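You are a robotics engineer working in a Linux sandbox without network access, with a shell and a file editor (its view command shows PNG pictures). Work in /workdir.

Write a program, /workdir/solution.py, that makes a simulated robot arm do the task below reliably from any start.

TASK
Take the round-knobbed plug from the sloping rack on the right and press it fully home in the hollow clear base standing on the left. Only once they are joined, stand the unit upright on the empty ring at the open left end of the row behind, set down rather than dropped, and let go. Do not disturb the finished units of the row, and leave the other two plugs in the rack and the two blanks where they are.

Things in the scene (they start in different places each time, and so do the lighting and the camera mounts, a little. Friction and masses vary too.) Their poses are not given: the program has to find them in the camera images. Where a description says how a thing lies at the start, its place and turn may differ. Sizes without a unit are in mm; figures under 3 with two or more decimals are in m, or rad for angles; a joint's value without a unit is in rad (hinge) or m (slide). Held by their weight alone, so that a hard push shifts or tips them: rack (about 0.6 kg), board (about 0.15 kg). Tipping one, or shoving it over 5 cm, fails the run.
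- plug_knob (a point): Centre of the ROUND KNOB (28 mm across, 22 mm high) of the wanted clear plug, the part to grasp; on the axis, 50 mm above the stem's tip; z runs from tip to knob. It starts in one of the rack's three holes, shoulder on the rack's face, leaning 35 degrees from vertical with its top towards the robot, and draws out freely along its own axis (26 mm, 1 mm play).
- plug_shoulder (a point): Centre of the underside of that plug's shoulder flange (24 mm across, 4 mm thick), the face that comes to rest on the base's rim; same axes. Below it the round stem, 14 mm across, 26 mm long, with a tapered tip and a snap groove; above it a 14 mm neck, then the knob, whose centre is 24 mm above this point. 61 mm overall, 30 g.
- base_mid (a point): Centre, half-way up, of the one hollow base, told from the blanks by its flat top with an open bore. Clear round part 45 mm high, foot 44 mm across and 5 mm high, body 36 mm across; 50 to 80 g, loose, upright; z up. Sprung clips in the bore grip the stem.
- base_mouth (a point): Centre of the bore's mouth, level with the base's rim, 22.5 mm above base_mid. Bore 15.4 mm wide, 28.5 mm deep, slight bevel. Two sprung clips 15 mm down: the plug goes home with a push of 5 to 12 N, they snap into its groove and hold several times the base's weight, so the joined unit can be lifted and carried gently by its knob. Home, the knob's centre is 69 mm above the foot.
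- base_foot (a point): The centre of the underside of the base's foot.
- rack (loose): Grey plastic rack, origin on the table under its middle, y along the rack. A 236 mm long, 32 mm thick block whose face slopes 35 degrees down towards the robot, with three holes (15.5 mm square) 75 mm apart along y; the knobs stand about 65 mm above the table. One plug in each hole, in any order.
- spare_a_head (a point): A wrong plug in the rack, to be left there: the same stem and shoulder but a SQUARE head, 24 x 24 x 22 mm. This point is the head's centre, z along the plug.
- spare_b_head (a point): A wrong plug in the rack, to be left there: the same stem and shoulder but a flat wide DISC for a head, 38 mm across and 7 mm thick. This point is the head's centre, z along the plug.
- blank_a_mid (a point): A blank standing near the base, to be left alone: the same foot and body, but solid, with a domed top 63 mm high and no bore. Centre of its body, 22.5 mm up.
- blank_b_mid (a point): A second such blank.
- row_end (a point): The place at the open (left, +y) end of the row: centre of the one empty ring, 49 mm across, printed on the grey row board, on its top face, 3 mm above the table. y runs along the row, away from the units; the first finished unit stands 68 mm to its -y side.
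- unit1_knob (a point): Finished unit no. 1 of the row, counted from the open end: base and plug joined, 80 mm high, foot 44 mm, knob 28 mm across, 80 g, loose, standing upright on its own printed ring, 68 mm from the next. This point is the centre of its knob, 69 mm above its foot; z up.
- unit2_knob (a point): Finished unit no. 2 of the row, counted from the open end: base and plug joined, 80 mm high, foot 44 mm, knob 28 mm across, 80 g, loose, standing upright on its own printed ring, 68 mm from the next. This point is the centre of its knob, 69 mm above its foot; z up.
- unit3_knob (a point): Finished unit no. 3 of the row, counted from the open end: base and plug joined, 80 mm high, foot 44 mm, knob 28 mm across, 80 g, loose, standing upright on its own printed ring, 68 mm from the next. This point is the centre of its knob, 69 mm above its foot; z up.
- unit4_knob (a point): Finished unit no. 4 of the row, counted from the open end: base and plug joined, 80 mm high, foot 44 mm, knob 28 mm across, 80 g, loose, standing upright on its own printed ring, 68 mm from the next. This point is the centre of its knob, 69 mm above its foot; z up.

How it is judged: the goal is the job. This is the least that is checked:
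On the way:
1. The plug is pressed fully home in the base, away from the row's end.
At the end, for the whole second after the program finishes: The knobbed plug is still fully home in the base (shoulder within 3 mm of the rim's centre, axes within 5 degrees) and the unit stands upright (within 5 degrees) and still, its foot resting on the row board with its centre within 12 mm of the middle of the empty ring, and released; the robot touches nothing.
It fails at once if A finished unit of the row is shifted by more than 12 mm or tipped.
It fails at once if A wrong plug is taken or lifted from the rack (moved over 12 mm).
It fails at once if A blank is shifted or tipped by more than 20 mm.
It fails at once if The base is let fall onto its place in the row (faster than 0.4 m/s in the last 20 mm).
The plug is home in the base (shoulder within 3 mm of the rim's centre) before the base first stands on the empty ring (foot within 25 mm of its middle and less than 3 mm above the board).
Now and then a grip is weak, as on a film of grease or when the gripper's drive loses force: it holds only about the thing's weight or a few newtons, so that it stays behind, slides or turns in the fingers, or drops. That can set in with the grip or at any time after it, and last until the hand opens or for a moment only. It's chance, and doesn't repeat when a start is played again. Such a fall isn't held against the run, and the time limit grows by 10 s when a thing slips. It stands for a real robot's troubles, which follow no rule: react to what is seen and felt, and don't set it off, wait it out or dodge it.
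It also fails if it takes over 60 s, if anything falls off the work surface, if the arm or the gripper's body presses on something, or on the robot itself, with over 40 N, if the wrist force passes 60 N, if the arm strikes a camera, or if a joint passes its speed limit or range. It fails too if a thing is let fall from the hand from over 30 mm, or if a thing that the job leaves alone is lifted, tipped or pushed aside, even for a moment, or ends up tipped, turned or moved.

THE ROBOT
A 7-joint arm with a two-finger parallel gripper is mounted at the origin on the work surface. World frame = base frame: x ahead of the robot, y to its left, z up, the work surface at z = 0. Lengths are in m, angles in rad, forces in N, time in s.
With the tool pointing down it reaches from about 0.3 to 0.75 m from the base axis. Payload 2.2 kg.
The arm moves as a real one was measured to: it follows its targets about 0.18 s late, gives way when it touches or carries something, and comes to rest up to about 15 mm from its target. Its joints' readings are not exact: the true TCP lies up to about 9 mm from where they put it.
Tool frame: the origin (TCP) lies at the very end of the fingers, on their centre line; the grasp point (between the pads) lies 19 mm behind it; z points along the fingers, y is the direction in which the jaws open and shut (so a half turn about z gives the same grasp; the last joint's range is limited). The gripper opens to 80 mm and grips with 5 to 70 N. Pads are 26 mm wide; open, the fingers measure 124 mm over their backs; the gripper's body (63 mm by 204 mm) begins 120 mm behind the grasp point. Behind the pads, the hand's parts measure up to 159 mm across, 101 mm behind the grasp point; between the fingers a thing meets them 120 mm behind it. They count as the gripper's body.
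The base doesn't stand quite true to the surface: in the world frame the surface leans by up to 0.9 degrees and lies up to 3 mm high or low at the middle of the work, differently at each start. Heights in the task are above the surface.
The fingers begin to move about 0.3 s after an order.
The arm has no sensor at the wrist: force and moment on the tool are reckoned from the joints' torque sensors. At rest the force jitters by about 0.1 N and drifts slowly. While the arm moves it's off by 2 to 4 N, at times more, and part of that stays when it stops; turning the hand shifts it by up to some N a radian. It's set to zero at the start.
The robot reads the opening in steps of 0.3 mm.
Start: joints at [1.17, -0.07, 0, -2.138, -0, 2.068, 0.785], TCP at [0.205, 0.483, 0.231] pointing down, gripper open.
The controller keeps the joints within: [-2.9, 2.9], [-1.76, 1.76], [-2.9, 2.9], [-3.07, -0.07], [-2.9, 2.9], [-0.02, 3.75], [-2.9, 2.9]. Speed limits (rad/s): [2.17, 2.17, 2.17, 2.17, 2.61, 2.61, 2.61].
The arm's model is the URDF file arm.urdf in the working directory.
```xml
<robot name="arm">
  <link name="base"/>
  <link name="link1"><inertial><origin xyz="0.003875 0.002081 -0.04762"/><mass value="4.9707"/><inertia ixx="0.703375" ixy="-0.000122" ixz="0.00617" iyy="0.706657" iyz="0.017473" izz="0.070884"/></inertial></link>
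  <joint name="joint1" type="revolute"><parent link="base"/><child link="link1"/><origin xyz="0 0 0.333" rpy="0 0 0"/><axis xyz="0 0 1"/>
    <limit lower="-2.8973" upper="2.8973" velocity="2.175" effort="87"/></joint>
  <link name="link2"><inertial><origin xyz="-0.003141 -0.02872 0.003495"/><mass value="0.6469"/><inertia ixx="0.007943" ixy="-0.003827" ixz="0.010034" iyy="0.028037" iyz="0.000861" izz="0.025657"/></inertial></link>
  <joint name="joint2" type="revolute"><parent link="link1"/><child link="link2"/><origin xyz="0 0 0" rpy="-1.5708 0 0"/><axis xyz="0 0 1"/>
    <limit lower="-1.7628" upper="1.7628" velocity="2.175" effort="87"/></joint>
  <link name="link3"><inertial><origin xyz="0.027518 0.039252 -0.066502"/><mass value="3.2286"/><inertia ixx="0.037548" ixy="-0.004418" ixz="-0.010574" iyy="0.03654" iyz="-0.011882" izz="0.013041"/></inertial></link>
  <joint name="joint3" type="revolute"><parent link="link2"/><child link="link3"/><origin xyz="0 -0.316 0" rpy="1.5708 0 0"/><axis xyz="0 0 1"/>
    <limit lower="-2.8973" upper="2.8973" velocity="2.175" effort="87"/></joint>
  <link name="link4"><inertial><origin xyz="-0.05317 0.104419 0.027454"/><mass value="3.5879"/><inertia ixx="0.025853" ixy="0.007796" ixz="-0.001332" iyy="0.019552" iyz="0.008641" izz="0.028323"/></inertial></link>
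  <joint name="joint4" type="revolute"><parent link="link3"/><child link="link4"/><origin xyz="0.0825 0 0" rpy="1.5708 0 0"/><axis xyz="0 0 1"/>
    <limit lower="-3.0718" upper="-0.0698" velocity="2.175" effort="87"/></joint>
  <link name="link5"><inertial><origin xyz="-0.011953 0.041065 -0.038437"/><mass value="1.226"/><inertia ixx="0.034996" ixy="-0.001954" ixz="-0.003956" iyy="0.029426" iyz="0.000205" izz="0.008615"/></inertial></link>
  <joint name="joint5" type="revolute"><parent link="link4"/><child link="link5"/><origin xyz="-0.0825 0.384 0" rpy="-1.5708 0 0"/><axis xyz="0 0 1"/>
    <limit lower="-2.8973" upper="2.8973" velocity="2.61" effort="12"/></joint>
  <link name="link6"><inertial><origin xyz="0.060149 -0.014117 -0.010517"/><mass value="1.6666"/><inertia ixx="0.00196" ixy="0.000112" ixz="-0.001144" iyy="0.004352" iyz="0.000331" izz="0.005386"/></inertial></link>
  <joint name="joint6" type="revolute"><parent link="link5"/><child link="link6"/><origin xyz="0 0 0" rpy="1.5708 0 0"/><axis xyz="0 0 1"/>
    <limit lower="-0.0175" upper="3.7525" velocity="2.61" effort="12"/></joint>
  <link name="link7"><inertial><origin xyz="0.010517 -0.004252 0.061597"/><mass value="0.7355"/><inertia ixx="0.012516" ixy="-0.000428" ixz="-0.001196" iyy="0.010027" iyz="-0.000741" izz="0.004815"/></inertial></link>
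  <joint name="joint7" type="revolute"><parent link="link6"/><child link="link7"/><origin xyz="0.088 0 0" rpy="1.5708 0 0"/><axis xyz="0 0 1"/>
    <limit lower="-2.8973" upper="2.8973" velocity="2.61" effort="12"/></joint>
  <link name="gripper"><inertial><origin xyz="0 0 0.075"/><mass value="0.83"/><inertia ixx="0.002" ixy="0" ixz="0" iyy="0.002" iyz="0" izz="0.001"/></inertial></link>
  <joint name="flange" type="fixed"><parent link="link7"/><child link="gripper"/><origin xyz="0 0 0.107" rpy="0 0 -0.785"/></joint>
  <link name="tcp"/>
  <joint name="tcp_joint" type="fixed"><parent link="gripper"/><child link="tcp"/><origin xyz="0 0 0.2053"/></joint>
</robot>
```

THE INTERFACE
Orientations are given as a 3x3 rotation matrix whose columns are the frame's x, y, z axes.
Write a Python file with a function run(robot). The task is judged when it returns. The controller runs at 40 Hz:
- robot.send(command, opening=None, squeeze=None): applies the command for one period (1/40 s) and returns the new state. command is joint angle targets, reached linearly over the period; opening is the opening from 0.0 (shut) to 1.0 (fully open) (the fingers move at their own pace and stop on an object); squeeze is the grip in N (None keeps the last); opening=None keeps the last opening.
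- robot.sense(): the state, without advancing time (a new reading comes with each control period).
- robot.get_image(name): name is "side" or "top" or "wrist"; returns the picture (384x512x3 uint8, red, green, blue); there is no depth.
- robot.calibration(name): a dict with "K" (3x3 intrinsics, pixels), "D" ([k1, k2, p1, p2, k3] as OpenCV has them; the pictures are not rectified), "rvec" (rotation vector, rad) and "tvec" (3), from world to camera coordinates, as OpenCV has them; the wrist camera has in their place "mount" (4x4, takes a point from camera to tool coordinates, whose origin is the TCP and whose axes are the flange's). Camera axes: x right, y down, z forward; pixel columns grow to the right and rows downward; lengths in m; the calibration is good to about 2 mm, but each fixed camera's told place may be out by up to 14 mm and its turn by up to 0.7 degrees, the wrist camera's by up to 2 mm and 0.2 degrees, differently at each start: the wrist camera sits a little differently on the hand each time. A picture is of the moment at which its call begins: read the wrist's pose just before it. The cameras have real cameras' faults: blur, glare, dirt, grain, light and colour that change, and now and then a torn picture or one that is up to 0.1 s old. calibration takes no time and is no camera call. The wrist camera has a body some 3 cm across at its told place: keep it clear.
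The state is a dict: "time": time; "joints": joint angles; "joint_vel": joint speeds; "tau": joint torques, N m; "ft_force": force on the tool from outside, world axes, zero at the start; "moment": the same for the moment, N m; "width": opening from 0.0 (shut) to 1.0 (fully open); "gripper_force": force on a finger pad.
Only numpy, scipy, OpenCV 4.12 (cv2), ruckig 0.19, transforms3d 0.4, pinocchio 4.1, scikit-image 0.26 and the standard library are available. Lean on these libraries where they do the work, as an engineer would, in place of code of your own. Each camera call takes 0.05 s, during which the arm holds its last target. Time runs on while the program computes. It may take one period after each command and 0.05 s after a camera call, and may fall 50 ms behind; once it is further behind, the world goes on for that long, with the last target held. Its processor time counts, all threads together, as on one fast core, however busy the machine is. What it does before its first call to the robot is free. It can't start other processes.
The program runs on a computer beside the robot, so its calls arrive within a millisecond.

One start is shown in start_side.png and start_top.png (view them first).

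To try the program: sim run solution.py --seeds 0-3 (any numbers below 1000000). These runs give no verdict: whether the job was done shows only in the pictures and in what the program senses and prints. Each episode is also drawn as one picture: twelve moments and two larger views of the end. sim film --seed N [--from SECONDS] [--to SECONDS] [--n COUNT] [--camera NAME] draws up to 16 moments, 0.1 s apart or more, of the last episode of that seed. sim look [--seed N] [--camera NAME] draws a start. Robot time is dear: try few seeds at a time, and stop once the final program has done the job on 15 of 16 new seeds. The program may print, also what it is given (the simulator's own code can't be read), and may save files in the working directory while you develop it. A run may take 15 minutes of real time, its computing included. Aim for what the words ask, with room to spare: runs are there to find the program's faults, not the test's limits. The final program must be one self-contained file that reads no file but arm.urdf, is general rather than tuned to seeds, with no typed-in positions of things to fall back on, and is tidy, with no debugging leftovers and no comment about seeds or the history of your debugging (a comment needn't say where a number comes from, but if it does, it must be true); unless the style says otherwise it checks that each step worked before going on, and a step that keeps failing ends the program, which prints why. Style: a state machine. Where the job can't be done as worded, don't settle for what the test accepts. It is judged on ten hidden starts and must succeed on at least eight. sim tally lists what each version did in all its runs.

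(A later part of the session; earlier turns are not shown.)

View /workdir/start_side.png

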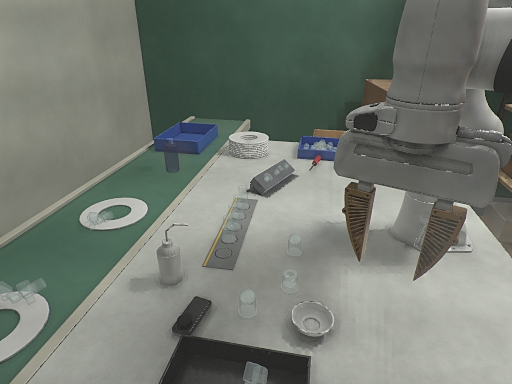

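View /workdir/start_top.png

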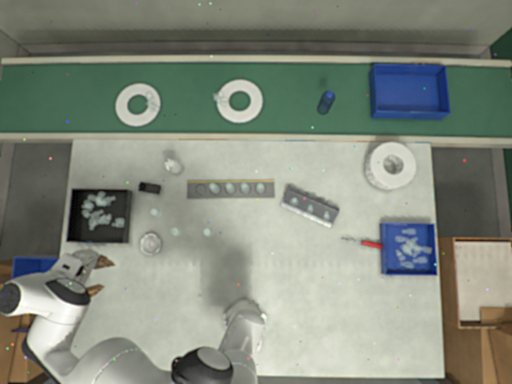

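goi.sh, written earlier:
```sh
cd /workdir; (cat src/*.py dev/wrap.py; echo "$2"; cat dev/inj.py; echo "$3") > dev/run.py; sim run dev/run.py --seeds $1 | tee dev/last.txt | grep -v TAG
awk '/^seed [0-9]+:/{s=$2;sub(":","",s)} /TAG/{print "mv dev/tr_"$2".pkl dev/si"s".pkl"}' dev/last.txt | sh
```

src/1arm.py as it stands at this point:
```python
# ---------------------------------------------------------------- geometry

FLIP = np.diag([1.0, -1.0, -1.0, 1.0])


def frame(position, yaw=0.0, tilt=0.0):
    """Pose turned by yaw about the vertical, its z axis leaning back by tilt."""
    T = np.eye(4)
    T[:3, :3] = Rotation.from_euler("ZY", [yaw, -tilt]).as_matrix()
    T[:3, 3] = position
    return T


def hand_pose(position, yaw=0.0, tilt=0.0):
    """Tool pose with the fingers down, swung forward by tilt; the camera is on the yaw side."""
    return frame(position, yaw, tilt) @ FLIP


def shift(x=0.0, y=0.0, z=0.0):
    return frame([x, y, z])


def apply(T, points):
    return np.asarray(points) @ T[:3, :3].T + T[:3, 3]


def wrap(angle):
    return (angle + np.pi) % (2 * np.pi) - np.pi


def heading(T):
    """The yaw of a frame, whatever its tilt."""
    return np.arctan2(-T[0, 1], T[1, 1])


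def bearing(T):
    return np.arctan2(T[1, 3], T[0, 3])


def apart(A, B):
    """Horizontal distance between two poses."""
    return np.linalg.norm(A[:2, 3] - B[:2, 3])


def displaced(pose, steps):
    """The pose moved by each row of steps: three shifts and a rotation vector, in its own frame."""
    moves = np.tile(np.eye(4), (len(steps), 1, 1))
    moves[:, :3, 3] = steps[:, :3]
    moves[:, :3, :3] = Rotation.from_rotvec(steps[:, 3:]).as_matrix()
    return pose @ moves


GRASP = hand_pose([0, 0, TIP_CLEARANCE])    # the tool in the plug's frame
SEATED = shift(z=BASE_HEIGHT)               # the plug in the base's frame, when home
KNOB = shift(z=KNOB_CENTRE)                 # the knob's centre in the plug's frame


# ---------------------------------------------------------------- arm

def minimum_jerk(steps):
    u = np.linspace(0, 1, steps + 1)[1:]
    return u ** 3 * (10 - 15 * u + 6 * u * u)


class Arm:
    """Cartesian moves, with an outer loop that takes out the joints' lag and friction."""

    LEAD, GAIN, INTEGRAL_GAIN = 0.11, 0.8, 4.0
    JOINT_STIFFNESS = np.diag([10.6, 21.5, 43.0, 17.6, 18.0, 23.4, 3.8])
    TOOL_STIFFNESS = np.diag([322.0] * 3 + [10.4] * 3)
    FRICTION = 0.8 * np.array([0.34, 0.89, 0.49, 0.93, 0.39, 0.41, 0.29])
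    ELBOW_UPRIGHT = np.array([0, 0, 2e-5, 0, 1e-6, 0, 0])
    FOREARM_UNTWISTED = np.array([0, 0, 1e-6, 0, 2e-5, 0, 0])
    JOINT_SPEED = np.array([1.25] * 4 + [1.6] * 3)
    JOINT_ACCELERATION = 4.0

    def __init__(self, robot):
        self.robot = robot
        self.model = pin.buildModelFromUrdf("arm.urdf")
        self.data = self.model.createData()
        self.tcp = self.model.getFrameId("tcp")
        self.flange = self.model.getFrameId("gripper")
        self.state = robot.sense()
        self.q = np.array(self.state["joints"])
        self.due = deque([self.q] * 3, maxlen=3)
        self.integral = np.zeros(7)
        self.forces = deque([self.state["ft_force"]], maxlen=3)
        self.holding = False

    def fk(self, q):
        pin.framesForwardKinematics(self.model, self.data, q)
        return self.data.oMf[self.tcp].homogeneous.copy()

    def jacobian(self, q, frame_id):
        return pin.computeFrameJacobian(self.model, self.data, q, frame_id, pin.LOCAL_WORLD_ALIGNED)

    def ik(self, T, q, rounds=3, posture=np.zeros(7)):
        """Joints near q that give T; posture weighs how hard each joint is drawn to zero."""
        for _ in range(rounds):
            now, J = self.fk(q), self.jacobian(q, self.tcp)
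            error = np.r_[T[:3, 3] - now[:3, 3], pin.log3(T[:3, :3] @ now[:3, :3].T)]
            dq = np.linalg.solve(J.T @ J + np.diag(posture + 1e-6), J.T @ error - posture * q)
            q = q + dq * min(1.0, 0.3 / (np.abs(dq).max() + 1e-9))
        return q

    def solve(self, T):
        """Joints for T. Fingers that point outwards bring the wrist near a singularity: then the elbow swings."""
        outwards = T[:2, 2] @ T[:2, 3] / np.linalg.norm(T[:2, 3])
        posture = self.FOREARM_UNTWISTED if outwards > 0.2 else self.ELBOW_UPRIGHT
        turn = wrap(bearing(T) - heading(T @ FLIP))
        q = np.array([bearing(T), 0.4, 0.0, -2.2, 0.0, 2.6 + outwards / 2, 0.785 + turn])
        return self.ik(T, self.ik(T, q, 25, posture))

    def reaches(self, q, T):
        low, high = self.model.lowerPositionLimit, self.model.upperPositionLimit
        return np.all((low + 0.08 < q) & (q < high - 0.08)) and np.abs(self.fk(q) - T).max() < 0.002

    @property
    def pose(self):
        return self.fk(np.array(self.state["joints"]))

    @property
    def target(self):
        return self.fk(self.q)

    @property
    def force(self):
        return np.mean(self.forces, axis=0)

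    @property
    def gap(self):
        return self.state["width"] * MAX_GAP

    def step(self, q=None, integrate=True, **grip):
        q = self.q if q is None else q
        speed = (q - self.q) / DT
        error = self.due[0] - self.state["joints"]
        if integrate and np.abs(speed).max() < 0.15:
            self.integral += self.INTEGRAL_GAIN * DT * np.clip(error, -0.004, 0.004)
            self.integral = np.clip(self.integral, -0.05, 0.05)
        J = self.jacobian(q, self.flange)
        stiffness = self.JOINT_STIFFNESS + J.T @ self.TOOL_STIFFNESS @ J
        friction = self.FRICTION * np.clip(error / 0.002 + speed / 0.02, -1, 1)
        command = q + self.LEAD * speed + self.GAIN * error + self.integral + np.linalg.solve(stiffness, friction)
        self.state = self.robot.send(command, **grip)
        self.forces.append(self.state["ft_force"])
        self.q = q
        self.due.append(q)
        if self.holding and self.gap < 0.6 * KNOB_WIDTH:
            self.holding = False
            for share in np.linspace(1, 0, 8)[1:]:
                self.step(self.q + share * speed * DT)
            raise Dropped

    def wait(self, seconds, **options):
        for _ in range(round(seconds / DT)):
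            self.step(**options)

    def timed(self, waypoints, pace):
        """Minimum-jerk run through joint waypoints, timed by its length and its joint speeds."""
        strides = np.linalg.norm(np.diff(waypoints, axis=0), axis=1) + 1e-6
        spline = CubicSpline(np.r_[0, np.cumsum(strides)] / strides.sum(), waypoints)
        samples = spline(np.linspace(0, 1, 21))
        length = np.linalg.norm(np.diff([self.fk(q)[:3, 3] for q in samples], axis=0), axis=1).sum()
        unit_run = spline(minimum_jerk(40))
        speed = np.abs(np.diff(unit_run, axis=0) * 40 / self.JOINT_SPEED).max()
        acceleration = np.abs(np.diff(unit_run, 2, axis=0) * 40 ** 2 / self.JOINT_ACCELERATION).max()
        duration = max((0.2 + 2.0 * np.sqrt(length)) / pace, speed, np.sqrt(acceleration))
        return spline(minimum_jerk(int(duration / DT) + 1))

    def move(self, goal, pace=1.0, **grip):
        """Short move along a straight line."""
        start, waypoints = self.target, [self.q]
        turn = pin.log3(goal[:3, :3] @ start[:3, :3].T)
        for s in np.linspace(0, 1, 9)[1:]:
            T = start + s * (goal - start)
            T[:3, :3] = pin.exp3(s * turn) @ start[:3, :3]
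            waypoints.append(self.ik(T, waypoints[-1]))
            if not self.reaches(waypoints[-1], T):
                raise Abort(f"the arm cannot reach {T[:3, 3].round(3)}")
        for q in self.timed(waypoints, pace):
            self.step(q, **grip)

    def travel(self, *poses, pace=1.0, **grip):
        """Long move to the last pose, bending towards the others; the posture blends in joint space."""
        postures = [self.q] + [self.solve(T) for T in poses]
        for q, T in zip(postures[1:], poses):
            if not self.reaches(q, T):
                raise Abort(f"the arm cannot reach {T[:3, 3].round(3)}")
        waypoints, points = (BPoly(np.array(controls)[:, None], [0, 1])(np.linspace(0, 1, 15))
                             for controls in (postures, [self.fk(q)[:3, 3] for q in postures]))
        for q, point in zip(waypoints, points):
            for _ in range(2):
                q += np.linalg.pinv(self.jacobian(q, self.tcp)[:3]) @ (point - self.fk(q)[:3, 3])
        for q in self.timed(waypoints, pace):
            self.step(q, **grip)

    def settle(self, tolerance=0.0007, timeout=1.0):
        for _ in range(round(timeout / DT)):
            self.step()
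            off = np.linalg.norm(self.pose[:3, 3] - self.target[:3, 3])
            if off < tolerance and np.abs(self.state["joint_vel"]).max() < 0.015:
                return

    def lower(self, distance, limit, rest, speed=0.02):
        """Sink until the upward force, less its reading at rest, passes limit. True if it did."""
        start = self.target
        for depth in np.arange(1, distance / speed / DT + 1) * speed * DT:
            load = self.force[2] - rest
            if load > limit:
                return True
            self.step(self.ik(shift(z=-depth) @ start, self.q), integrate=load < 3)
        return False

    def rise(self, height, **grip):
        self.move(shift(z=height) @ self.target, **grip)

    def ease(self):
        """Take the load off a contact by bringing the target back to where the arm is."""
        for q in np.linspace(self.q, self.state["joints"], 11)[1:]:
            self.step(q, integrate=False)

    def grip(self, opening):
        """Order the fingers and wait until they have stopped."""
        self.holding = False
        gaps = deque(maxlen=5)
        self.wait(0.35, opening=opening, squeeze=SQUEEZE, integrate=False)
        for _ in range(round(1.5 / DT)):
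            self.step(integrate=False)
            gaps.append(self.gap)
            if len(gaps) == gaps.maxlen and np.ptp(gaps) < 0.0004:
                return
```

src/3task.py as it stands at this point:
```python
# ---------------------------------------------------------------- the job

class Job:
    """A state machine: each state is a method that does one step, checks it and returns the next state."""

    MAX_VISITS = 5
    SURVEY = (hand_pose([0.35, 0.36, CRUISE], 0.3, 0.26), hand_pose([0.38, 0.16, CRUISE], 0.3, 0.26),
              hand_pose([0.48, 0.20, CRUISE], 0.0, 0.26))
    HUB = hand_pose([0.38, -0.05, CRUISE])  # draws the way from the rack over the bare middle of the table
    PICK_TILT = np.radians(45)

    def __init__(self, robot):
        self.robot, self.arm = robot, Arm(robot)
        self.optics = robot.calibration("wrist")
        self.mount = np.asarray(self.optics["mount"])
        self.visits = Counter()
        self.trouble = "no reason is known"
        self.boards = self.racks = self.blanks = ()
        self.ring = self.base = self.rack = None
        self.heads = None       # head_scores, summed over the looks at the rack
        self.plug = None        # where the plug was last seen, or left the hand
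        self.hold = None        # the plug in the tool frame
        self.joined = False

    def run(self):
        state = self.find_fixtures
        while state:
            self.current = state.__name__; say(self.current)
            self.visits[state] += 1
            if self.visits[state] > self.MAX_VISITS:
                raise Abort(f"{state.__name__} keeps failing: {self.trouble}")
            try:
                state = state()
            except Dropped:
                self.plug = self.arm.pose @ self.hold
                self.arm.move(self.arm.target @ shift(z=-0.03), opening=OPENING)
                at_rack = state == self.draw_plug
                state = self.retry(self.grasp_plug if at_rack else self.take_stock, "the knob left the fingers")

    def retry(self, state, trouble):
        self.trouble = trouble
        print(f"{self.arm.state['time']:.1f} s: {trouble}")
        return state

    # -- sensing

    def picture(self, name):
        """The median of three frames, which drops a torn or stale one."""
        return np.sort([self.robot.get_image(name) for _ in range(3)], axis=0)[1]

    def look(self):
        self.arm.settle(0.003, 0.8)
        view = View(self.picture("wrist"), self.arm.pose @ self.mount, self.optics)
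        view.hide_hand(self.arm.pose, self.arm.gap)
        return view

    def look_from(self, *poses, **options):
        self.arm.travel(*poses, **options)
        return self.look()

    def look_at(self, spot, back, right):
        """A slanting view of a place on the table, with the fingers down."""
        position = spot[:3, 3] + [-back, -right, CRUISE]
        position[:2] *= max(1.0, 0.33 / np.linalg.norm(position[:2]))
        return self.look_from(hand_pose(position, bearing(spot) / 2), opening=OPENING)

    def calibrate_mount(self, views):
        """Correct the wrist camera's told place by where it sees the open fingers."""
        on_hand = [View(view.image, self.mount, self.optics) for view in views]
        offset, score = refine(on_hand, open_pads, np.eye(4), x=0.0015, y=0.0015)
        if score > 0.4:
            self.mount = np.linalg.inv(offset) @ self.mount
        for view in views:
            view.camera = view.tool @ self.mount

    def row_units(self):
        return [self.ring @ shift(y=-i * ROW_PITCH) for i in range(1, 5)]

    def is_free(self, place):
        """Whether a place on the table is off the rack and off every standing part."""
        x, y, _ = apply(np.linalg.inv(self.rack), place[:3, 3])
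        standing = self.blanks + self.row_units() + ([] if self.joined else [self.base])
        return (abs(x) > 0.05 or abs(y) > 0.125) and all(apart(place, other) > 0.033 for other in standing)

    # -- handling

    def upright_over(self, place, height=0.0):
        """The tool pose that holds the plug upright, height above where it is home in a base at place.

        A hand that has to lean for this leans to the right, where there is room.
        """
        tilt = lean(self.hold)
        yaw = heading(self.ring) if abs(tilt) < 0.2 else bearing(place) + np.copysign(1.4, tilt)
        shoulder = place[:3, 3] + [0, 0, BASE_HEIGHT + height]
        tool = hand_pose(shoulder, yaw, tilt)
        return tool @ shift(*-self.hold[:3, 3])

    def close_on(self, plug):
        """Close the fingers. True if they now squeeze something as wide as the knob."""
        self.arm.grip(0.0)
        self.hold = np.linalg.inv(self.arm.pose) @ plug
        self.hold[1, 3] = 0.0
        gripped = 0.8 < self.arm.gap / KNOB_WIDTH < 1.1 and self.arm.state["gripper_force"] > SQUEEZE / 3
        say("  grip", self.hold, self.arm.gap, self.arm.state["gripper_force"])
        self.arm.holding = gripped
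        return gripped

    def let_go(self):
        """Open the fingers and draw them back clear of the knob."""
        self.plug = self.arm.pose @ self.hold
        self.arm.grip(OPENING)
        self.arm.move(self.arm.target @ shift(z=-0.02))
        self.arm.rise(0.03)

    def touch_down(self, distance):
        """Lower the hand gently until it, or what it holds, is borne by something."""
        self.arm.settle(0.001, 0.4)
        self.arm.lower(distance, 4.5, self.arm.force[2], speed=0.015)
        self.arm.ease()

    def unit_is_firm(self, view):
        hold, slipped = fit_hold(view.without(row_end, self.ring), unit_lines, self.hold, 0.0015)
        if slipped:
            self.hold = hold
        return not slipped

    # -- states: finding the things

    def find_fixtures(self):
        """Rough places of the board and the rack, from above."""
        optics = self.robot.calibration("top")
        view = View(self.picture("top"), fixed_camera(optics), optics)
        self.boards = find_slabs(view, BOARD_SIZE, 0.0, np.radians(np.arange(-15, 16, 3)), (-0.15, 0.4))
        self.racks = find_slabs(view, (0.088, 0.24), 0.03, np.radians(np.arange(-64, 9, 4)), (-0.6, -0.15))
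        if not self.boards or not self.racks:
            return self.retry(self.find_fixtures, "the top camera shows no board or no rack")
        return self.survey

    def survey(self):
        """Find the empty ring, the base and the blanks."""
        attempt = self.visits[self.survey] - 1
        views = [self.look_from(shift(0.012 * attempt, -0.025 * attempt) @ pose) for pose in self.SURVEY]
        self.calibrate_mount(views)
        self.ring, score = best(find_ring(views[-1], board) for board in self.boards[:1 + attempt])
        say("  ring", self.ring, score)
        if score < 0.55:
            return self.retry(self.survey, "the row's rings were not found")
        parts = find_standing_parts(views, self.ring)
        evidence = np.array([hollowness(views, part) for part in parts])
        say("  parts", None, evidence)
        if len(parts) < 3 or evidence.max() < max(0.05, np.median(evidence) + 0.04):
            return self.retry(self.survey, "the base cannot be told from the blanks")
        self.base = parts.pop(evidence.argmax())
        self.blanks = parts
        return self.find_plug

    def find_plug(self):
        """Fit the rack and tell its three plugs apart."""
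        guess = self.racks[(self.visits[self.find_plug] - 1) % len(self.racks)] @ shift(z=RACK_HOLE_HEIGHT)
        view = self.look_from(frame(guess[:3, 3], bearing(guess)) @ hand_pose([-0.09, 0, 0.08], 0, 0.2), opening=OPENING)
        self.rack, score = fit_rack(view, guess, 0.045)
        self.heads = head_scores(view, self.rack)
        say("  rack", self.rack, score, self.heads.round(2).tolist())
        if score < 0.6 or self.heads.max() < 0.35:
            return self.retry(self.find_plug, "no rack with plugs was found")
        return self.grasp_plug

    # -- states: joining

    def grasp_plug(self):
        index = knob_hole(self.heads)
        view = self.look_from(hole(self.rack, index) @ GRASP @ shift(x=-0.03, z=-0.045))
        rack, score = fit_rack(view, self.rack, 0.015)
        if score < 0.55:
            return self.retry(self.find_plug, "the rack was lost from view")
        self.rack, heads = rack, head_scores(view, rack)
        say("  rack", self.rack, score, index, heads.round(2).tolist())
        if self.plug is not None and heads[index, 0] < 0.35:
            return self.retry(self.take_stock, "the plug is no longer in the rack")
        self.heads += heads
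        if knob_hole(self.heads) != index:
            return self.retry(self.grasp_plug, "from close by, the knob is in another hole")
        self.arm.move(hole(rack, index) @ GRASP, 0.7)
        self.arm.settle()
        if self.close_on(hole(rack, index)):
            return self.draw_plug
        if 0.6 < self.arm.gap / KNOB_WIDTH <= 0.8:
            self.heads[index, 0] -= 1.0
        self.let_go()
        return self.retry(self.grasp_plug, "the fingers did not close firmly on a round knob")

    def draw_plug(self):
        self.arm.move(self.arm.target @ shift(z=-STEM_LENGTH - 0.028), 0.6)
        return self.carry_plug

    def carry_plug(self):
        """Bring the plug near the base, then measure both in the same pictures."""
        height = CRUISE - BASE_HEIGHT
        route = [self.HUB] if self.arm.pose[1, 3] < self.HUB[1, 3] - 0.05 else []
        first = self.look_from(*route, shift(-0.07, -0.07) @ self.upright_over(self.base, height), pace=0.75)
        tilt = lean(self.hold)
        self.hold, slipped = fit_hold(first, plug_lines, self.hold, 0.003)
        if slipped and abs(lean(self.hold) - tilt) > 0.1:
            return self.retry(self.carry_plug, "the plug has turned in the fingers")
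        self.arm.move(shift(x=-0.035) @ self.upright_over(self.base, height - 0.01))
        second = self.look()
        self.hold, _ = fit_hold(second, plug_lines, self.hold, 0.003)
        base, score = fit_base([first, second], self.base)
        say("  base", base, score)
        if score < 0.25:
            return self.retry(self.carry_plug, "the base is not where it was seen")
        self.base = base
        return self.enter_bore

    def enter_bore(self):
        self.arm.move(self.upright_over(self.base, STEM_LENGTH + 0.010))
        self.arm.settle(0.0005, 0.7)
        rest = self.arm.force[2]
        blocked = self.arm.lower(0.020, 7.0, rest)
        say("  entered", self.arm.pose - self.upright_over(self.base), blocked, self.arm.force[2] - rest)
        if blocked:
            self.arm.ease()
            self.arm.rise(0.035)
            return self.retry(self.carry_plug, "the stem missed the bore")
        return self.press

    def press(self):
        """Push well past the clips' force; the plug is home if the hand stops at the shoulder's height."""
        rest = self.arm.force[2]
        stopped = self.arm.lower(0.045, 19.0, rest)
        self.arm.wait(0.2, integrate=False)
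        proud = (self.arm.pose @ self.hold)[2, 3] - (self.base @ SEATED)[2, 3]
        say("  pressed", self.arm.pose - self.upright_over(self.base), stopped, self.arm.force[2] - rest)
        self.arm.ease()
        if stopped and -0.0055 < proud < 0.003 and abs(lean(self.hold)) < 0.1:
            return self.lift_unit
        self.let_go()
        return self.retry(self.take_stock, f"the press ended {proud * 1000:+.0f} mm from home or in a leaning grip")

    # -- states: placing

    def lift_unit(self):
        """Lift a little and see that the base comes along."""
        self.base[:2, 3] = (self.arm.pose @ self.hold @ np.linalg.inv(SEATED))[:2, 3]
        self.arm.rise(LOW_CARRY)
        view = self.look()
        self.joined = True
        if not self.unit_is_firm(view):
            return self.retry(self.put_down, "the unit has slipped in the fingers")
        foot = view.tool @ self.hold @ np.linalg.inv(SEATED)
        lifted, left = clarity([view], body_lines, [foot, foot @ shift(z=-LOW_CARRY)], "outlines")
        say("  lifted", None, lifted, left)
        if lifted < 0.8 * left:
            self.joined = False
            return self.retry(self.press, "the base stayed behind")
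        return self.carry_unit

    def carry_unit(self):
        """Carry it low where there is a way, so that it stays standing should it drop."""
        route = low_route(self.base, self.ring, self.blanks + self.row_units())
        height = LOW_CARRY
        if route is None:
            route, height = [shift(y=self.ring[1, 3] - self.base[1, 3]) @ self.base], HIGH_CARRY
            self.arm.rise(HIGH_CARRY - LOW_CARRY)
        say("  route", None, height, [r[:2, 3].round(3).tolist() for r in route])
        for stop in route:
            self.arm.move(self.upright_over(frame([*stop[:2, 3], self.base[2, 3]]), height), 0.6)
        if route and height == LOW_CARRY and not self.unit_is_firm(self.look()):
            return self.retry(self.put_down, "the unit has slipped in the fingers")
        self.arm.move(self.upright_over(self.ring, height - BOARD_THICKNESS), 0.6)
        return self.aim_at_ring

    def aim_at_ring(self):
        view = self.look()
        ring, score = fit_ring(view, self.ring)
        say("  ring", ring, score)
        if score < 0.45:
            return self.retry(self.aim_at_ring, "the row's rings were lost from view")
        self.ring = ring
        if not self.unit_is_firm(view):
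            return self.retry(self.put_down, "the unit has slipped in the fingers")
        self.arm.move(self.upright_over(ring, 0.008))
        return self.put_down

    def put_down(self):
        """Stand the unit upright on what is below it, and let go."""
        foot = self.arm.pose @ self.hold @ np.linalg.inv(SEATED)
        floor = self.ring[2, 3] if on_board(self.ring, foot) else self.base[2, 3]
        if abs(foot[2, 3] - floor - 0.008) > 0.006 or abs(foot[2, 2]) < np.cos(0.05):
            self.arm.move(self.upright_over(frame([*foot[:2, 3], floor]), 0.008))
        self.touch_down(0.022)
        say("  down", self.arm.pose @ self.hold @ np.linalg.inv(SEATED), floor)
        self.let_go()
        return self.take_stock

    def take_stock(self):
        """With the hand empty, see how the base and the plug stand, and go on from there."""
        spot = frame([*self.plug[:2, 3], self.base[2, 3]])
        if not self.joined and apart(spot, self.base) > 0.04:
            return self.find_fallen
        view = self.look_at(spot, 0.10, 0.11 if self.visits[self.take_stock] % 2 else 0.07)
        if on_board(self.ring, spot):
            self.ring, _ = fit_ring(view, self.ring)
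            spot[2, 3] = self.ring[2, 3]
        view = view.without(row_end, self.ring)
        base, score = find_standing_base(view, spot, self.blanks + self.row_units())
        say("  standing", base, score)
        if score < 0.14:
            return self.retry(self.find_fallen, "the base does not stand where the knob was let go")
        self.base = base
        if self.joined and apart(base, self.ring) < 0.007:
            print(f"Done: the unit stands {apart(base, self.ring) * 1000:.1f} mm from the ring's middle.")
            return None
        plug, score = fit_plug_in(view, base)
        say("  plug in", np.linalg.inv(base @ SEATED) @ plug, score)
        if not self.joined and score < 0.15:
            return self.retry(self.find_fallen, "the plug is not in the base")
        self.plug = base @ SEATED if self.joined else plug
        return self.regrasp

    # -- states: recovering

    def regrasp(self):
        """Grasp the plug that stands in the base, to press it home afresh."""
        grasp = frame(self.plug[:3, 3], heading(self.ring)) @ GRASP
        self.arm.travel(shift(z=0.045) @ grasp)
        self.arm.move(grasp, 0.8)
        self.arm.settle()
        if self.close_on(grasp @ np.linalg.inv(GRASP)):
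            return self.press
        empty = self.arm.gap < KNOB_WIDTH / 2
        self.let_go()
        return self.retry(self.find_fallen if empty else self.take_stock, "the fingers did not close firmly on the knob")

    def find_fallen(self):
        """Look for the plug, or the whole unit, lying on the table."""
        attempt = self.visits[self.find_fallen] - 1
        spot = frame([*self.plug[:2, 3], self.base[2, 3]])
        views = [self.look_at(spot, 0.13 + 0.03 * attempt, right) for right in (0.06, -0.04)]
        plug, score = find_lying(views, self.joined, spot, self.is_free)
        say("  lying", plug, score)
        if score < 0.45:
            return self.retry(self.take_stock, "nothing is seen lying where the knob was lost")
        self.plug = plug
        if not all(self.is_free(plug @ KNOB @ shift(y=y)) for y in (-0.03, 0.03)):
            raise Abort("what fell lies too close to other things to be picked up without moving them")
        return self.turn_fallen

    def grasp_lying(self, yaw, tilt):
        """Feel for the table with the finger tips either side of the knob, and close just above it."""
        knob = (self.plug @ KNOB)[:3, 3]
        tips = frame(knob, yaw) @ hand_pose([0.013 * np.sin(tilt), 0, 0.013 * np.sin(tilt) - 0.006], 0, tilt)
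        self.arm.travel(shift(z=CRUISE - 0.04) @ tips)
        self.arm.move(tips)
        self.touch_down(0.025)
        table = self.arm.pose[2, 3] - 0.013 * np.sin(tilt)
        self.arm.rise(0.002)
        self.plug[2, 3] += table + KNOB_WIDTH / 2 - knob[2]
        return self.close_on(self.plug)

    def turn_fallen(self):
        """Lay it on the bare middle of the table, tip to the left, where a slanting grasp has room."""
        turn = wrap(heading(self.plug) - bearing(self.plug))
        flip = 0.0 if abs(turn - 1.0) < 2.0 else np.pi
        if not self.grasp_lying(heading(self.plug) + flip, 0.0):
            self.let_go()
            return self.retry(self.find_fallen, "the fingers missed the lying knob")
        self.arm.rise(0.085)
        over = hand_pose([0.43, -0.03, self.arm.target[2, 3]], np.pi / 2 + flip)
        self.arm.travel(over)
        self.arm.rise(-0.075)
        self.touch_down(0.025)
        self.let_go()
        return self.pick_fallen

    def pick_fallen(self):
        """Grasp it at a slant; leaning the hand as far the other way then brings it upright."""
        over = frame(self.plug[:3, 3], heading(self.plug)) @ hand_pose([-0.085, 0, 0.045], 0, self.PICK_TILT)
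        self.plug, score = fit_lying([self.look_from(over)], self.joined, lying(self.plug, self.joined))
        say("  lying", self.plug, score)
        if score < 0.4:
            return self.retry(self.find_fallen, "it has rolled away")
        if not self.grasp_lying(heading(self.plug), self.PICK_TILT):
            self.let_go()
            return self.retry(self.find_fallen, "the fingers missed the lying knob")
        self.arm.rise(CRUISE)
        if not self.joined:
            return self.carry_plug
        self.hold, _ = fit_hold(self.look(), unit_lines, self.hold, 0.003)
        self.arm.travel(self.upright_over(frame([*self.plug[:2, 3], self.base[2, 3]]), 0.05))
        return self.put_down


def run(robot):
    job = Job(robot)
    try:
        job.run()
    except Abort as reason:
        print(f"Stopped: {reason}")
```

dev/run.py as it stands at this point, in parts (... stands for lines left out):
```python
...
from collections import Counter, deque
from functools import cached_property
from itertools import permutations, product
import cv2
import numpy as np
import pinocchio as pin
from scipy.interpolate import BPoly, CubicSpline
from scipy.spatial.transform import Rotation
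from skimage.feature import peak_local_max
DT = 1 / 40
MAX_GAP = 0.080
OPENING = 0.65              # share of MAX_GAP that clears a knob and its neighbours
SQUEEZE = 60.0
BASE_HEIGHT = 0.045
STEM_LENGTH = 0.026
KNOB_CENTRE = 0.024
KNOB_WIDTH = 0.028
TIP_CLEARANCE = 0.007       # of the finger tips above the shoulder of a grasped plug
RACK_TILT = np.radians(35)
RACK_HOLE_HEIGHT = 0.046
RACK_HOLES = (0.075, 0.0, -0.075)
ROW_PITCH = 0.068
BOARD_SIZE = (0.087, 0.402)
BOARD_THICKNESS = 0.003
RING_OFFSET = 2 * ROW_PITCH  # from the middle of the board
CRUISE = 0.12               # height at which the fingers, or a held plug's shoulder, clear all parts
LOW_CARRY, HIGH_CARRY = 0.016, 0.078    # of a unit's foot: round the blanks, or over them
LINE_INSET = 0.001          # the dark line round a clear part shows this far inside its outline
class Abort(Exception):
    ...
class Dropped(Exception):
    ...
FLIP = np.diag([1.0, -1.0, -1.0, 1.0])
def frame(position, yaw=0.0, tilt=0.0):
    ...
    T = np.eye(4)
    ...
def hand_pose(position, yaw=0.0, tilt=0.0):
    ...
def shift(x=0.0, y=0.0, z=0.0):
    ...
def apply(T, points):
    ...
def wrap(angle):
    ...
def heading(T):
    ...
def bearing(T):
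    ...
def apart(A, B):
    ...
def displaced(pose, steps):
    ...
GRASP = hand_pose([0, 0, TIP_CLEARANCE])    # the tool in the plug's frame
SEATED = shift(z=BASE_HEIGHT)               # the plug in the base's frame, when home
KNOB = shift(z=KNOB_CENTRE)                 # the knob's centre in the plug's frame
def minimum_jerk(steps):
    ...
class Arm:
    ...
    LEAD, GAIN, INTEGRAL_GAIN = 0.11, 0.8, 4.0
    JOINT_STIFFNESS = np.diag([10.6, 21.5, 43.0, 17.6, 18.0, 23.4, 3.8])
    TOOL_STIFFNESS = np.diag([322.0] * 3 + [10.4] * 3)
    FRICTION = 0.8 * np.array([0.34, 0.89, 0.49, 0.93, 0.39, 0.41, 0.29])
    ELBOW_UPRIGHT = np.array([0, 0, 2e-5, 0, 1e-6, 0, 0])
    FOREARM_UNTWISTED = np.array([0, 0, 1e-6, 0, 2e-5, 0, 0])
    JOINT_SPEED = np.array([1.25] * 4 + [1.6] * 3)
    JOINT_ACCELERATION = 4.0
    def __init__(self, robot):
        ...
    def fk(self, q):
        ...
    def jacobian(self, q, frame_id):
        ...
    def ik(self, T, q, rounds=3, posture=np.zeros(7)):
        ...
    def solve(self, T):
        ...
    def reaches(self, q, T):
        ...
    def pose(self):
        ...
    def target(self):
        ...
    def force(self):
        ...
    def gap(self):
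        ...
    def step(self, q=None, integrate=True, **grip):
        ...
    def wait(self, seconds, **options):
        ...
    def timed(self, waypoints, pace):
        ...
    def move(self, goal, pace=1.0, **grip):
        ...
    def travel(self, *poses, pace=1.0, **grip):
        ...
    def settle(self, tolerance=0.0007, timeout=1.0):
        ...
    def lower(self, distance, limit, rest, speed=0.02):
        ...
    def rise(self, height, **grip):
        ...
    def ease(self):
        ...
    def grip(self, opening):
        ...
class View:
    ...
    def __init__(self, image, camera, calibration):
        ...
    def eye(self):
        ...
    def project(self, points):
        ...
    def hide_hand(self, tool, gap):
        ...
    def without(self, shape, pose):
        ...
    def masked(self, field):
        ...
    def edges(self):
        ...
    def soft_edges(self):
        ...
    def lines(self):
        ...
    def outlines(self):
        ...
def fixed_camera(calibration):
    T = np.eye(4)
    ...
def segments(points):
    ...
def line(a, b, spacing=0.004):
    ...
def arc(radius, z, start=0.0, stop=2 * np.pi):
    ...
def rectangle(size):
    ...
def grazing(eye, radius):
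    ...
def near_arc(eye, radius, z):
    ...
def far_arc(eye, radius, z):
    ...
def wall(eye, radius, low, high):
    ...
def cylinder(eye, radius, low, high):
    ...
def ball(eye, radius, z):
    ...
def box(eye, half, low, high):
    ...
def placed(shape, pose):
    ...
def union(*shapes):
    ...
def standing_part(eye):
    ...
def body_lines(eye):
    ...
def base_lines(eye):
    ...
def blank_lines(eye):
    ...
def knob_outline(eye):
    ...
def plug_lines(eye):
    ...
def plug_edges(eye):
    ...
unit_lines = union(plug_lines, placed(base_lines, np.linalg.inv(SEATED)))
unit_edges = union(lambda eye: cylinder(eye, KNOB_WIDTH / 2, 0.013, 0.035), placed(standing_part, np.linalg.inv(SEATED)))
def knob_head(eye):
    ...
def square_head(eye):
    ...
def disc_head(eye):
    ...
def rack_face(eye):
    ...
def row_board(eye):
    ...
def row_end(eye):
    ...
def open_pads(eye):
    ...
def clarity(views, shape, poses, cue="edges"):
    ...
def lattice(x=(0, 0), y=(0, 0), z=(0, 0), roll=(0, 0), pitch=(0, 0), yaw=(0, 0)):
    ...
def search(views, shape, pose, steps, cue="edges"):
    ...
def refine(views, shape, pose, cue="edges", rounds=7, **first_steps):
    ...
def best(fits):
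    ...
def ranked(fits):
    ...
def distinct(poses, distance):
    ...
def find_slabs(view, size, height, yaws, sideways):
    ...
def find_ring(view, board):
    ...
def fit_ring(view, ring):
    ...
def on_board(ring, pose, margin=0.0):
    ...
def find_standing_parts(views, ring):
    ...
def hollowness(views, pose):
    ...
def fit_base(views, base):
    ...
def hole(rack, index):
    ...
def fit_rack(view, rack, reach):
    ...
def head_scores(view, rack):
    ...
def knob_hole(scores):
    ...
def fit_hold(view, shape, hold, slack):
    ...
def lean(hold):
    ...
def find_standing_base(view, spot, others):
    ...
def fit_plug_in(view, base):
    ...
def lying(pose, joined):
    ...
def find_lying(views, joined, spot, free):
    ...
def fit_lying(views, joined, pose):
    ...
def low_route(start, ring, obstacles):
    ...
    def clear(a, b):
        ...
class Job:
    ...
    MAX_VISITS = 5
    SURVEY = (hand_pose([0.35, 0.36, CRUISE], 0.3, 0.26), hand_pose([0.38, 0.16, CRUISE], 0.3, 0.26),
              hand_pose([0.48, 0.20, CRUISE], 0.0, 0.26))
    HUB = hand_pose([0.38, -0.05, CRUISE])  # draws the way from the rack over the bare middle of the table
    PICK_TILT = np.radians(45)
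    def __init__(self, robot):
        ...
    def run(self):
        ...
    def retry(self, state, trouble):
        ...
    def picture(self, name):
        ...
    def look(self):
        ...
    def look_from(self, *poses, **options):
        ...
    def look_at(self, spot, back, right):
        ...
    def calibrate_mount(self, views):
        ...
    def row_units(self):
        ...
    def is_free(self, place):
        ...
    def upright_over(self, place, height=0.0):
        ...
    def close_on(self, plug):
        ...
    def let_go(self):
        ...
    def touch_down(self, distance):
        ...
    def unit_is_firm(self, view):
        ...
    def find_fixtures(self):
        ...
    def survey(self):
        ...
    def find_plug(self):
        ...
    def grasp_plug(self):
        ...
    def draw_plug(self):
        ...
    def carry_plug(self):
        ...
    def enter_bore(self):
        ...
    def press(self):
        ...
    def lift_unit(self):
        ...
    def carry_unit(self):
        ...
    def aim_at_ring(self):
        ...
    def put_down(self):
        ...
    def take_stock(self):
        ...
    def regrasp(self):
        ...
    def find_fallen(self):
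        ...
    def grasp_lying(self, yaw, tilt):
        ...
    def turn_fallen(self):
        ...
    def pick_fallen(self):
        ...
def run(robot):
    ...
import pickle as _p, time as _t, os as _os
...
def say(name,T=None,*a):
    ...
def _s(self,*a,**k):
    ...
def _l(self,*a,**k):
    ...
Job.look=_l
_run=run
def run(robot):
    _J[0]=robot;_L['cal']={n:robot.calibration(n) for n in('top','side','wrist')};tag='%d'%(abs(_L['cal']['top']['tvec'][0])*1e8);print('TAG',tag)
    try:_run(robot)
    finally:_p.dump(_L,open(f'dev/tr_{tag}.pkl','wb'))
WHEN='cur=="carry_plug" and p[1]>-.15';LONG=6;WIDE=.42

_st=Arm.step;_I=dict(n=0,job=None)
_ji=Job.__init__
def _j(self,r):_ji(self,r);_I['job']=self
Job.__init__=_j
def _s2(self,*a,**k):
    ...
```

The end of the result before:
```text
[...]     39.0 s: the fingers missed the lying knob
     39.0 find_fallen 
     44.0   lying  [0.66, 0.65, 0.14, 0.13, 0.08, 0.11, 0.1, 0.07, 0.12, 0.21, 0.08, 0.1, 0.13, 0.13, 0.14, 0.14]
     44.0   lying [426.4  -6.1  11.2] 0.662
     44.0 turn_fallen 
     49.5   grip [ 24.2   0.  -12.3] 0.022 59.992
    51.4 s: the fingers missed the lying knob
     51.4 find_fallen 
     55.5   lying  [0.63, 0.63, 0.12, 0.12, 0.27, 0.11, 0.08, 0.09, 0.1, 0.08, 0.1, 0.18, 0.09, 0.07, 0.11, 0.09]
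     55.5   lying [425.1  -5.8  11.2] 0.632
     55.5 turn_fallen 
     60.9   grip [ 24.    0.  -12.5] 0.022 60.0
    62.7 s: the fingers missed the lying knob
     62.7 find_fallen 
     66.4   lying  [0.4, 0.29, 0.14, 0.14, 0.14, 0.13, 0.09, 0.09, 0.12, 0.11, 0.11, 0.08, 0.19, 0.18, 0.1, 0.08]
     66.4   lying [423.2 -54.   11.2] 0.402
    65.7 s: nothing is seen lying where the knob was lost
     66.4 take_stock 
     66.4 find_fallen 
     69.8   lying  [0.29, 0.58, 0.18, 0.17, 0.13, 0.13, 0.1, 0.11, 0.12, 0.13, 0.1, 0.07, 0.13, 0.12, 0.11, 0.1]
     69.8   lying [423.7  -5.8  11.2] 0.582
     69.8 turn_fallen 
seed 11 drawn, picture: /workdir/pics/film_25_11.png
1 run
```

```bash
cd /workdir; python - <<'E'
s=open('src/1arm.py').read()
s=s.replace("[1.25] * 4 + [1.6] * 3","[1.3] * 4 + [1.85] * 3").replace("JOINT_ACCELERATION = 4.0","JOINT_ACCELERATION = 4.5")
s=s.replace('''    def timed(''','''    def can_reach(self, *poses):
        return all(self.reaches(self.solve(T), T) for T in poses)

    def timed(''')
open('src/1arm.py','w').write(s)
s=open('src/3task.py').read()
s=s.replace('''    def close_on(self, plug):
        """Close the fingers. True if they now squeeze something as wide as the knob."""''','''    def close_on(self, plug, narrowest=0.8):
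        """Close the fingers. True if they squeeze firmly, at least the share narrowest of the knob's width apart."""''').replace("gripped = 0.8 <","gripped = narrowest <")
s=s.replace('''        self.arm.move(self.arm.target @ shift(z=-0.02))
        self.arm.rise(0.03)
''','''        self.arm.rise(0.045)
''').replace("Open the fingers and draw them back clear of the knob.","Open the fingers and raise them clear of the knob.")
s=s.replace('''        self.let_go()
        return self.retry(self.grasp_plug, "the fingers did not''','''        self.arm.grip(OPENING)
        self.arm.move(self.arm.target @ shift(z=-0.04))
        return self.retry(self.grasp_plug, "the fingers did not''')
s=s.replace('''        if stopped and -0.0055 < proud < 0.003 and abs(lean(self.hold)) < 0.1:
            return self.lift_unit
        self.let_go()
        return self.retry(self.take_stock, f"the press ended {proud * 1000:+.0f} mm from home or in a leaning grip")
''','''        self.joined = stopped and -0.0055 < proud < 0.003
        if self.joined and abs(lean(self.hold)) < 0.1:
            return self.lift_unit
        self.let_go()
        return self.retry(self.take_stock, "the grip is too slanted to carry the unit" if self.joined else
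                          f"the press ended {proud * 1000:+.0f} mm from home")
''').replace('''        self.joined = True
        if not self.unit_is_firm(view):''','''        if not self.unit_is_firm(view):''')
s=s.replace('''            return self.press
        empty''','''            return self.lift_unit if self.joined else self.press
        empty''').replace('''"""Grasp the plug that stands in the base, to press it home afresh."""''','''"""Grasp afresh the plug that stands in the base."""''')
s=s.replace("np.copysign(1.4, tilt)","np.copysign(np.pi / 2, tilt)")
s=s.replace("        return self.turn_fallen\n","        return self.pick_fallen if self.has_room_to_slant() else self.turn_fallen\n")
i=s.index("    def grasp_lying");j=s.index("        self.arm.rise(CRUISE)")
s=s[:i]+'''    def slanted(self, back, up):
        """A slanting tool pose by the lying knob, with the camera on the side of the plug's tip."""
        knob = frame((self.plug @ KNOB)[:3, 3], heading(self.plug))
        return knob @ hand_pose([-back, 0, up], 0, self.PICK_TILT)

    def has_room_to_slant(self):
        """Whether the slanting hand is within reach and would stay over the bare middle of the table."""
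        under = [self.slanted(back, 0.0) @ shift(y=y) for back in (0.0, 0.04, 0.08, 0.12) for y in (-0.05, 0.0, 0.05)]
        bare = all(self.is_free(place) and place[1, 3] < 0.28 and not on_board(self.ring, place) for place in under)
        return bare and self.arm.can_reach(self.slanted(0.06, 0.05), self.slanted(0.0, 0.0), self.slanted(0.0, CRUISE))

    def turn_fallen(self):
        """Lay it on the bare middle of the table, tip to the left, where a slanting grasp has room."""
        flip = 0.0 if abs(wrap(heading(self.plug) - bearing(self.plug)) - 1.0) < 2.0 else np.pi
        tips = hand_pose((self.plug @ KNOB)[:3, 3] - [0, 0, 0.010], heading(self.plug) + flip)
        self.arm.travel(shift(z=0.09) @ tips)
        self.arm.move(tips)
        self.arm.settle(0.002, 0.4)
        if not self.close_on(self.plug, self.TIP_GRIP):
            self.let_go()
            return self.retry(self.find_fallen, "the fingers missed the lying knob")
        place = hand_pose([*self.BARE_SPOT, tips[2, 3] + 0.003], np.pi / 2 + flip)
        self.arm.rise(0.085)
        self.arm.travel(shift(z=0.085) @ place)
        self.arm.move(place)
        self.let_go()
        return self.pick_fallen

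    def pick_fallen(self):
        """Grasp it at a slant; leaning the hand as far the other way then brings it upright."""
        self.plug = lying(self.plug, self.joined)
        self.plug[2, 3] = self.base[2, 3] + KNOB_WIDTH / 2
        self.plug, score = fit_lying([self.look_from(self.slanted(0.06, 0.05))], self.joined, self.plug)
        say("  lying", self.plug, score)
        if score < 0.4:
            return self.retry(self.find_fallen, "it has rolled away")
        corner = PAD_WIDTH / 2 * np.sin(self.PICK_TILT)     # how far the pads' lowest corner is below the TCP
        self.arm.move(self.slanted(-corner, corner - 0.006))
        self.touch_down(0.025)
        self.plug[2, 3] += self.arm.pose[2, 3] - corner + KNOB_WIDTH / 2 - (self.plug @ KNOB)[2, 3]
        self.arm.rise(0.002)
        if not self.close_on(self.plug, self.TIP_GRIP):
            self.let_go()
            return self.retry(self.find_fallen, "the fingers missed the lying knob")
'''+s[j:]
s=s.replace("    PICK_TILT = np.radians(45)\n","    BARE_SPOT = (0.43, -0.03)\n    PICK_TILT = np.radians(45)\n    TIP_GRIP = 0.65     # the fingers bend when they hold with their tips, so the gap reads smaller\n")
open('src/3task.py','w').write(s)
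s=open('src/0head.py').read().replace("OPENING =","PAD_WIDTH = 0.026\nOPENING =",1);open('src/0head.py','w').write(s)
E
sh dev/goi.sh 11 "WHEN='cur==\"carry_plug\" and p[1]>-.15';LONG=6;WIDE=.42"
```

```text
seed 11: ran (58.58 s, 2.62 s of it while the program computed)
  peaks (forces smoothed over 0.04 s; joint_speed as a share of its limit): {'wrist_N': 23.17, 'joint_speed': 0.66}
  printed:
      0.0 find_fixtures 
      0.3 survey 
      5.6   ring [691.  174.    3.3] 0.923
      6.2   parts  [-0.021 -0.032  0.115]
      6.2 find_plug 
      8.3   rack [ 505.3 -307.8   45.1] 0.824 [[0.32, 0.21, 0.87], [0.52, 0.52, 0.27], [0.5, 0.27, 0.26]]
      8.3 grasp_plug 
     10.0   rack [ 509.9 -303.7   45.1] 0.972 2 [[0.23, 0.11, 0.83], [0.55, 0.61, 0.29], [0.74, 0.43, 0.19]]
     12.7   grip [-0.7  0.   7.3] 0.024 60.0
     12.7 draw_plug 
     13.9 carry_plug 
     15.1 INJECT 
    16.5 s: the knob left the fingers
     16.5 take_stock 
     16.5 find_fallen 
     20.0   lying  [0.54, 0.54, 0.13, 0.12, 0.09, 0.07, 0.09, 0.1, 0.09, 0.09, 0.13, 0.13, 0.11, 0.09, 0.18, 0.18]
     20.0   lying [344.7 212.4  11.3] 0.537
     20.0 pick_fallen 
     25.5   lying [341.5 207.5  11.3] 0.435
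     28.9   grip [11.9  0.   8.1] 0.024 60.051
     29.9 carry_plug 
     33.6   hold [2.2 0.4 0. ] 0.096 [ 0.039  0.367 -7.785] -0.121 0.184 0.521
    33.4 s: the plug has turned in the fingers
     33.6 carry_plug 
     34.9   hold [-0.  0.  0.] 0.225 [ 0.712 -0.     1.211] 0.054 0.241 0.933
     36.5   hold [ 0.  -0.4  0. ] 0.183 [ 0.598 -0.375  0.75 ] 0.052 0.207 0.886
     36.5   basez [406.9 215.4  -6.8] -2.745
     36.5   base [407.9 214.4  -4.1] 0.404
     36.5 enter_bore 
     38.8   entered [-0.2 -0.7 17.8] False 2.794
     38.8 press 
     40.8   pressed [ 0.1  1.  -2.3] True 20.4
    42.4 s: the grip is too slanted to carry the unit
     42.4 take_stock 
     44.2   standing [412.  218.9  -4.1] 0.396
     44.2   plug in [0.  0.5 0. ] 0.35
     44.2 regrasp 
     47.6   grip [0.4 0.  7.1] 0.024 60.0
     47.6 lift_unit 
     48.5   hold [0.2 0.6 0. ] 0.336 [ 0.527  0.561 -3.47 ] 0.02 0.331 1.015
     48.5   lifted  0.362 0.185
     48.5 carry_unit 
     48.5   route  0.016 [[0.616, 0.176]]
     50.6   hold [0.2 0.6 0. ] 0.338 [0.105 0.563 0.115] 0.0 0.339 0.999
     51.9 aim_at_ring 
     52.1   ring [693.4 169.    3.3] 0.855
     52.2   hold [0.  0.6 0. ] 0.239 [-0.321  0.563 -0.552] -0.005 0.241 0.993
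     52.6 put_down 
     54.2   down [694.  169.2   1.6] 0.003
     55.6 take_stock 
     57.1   standing [693.2 168.4   3.3] 0.19
    Done: the unit stands 1.6 mm from the ring's middle.
seed 11 drawn, picture: /workdir/pics/film_26_11.png
1 run
```

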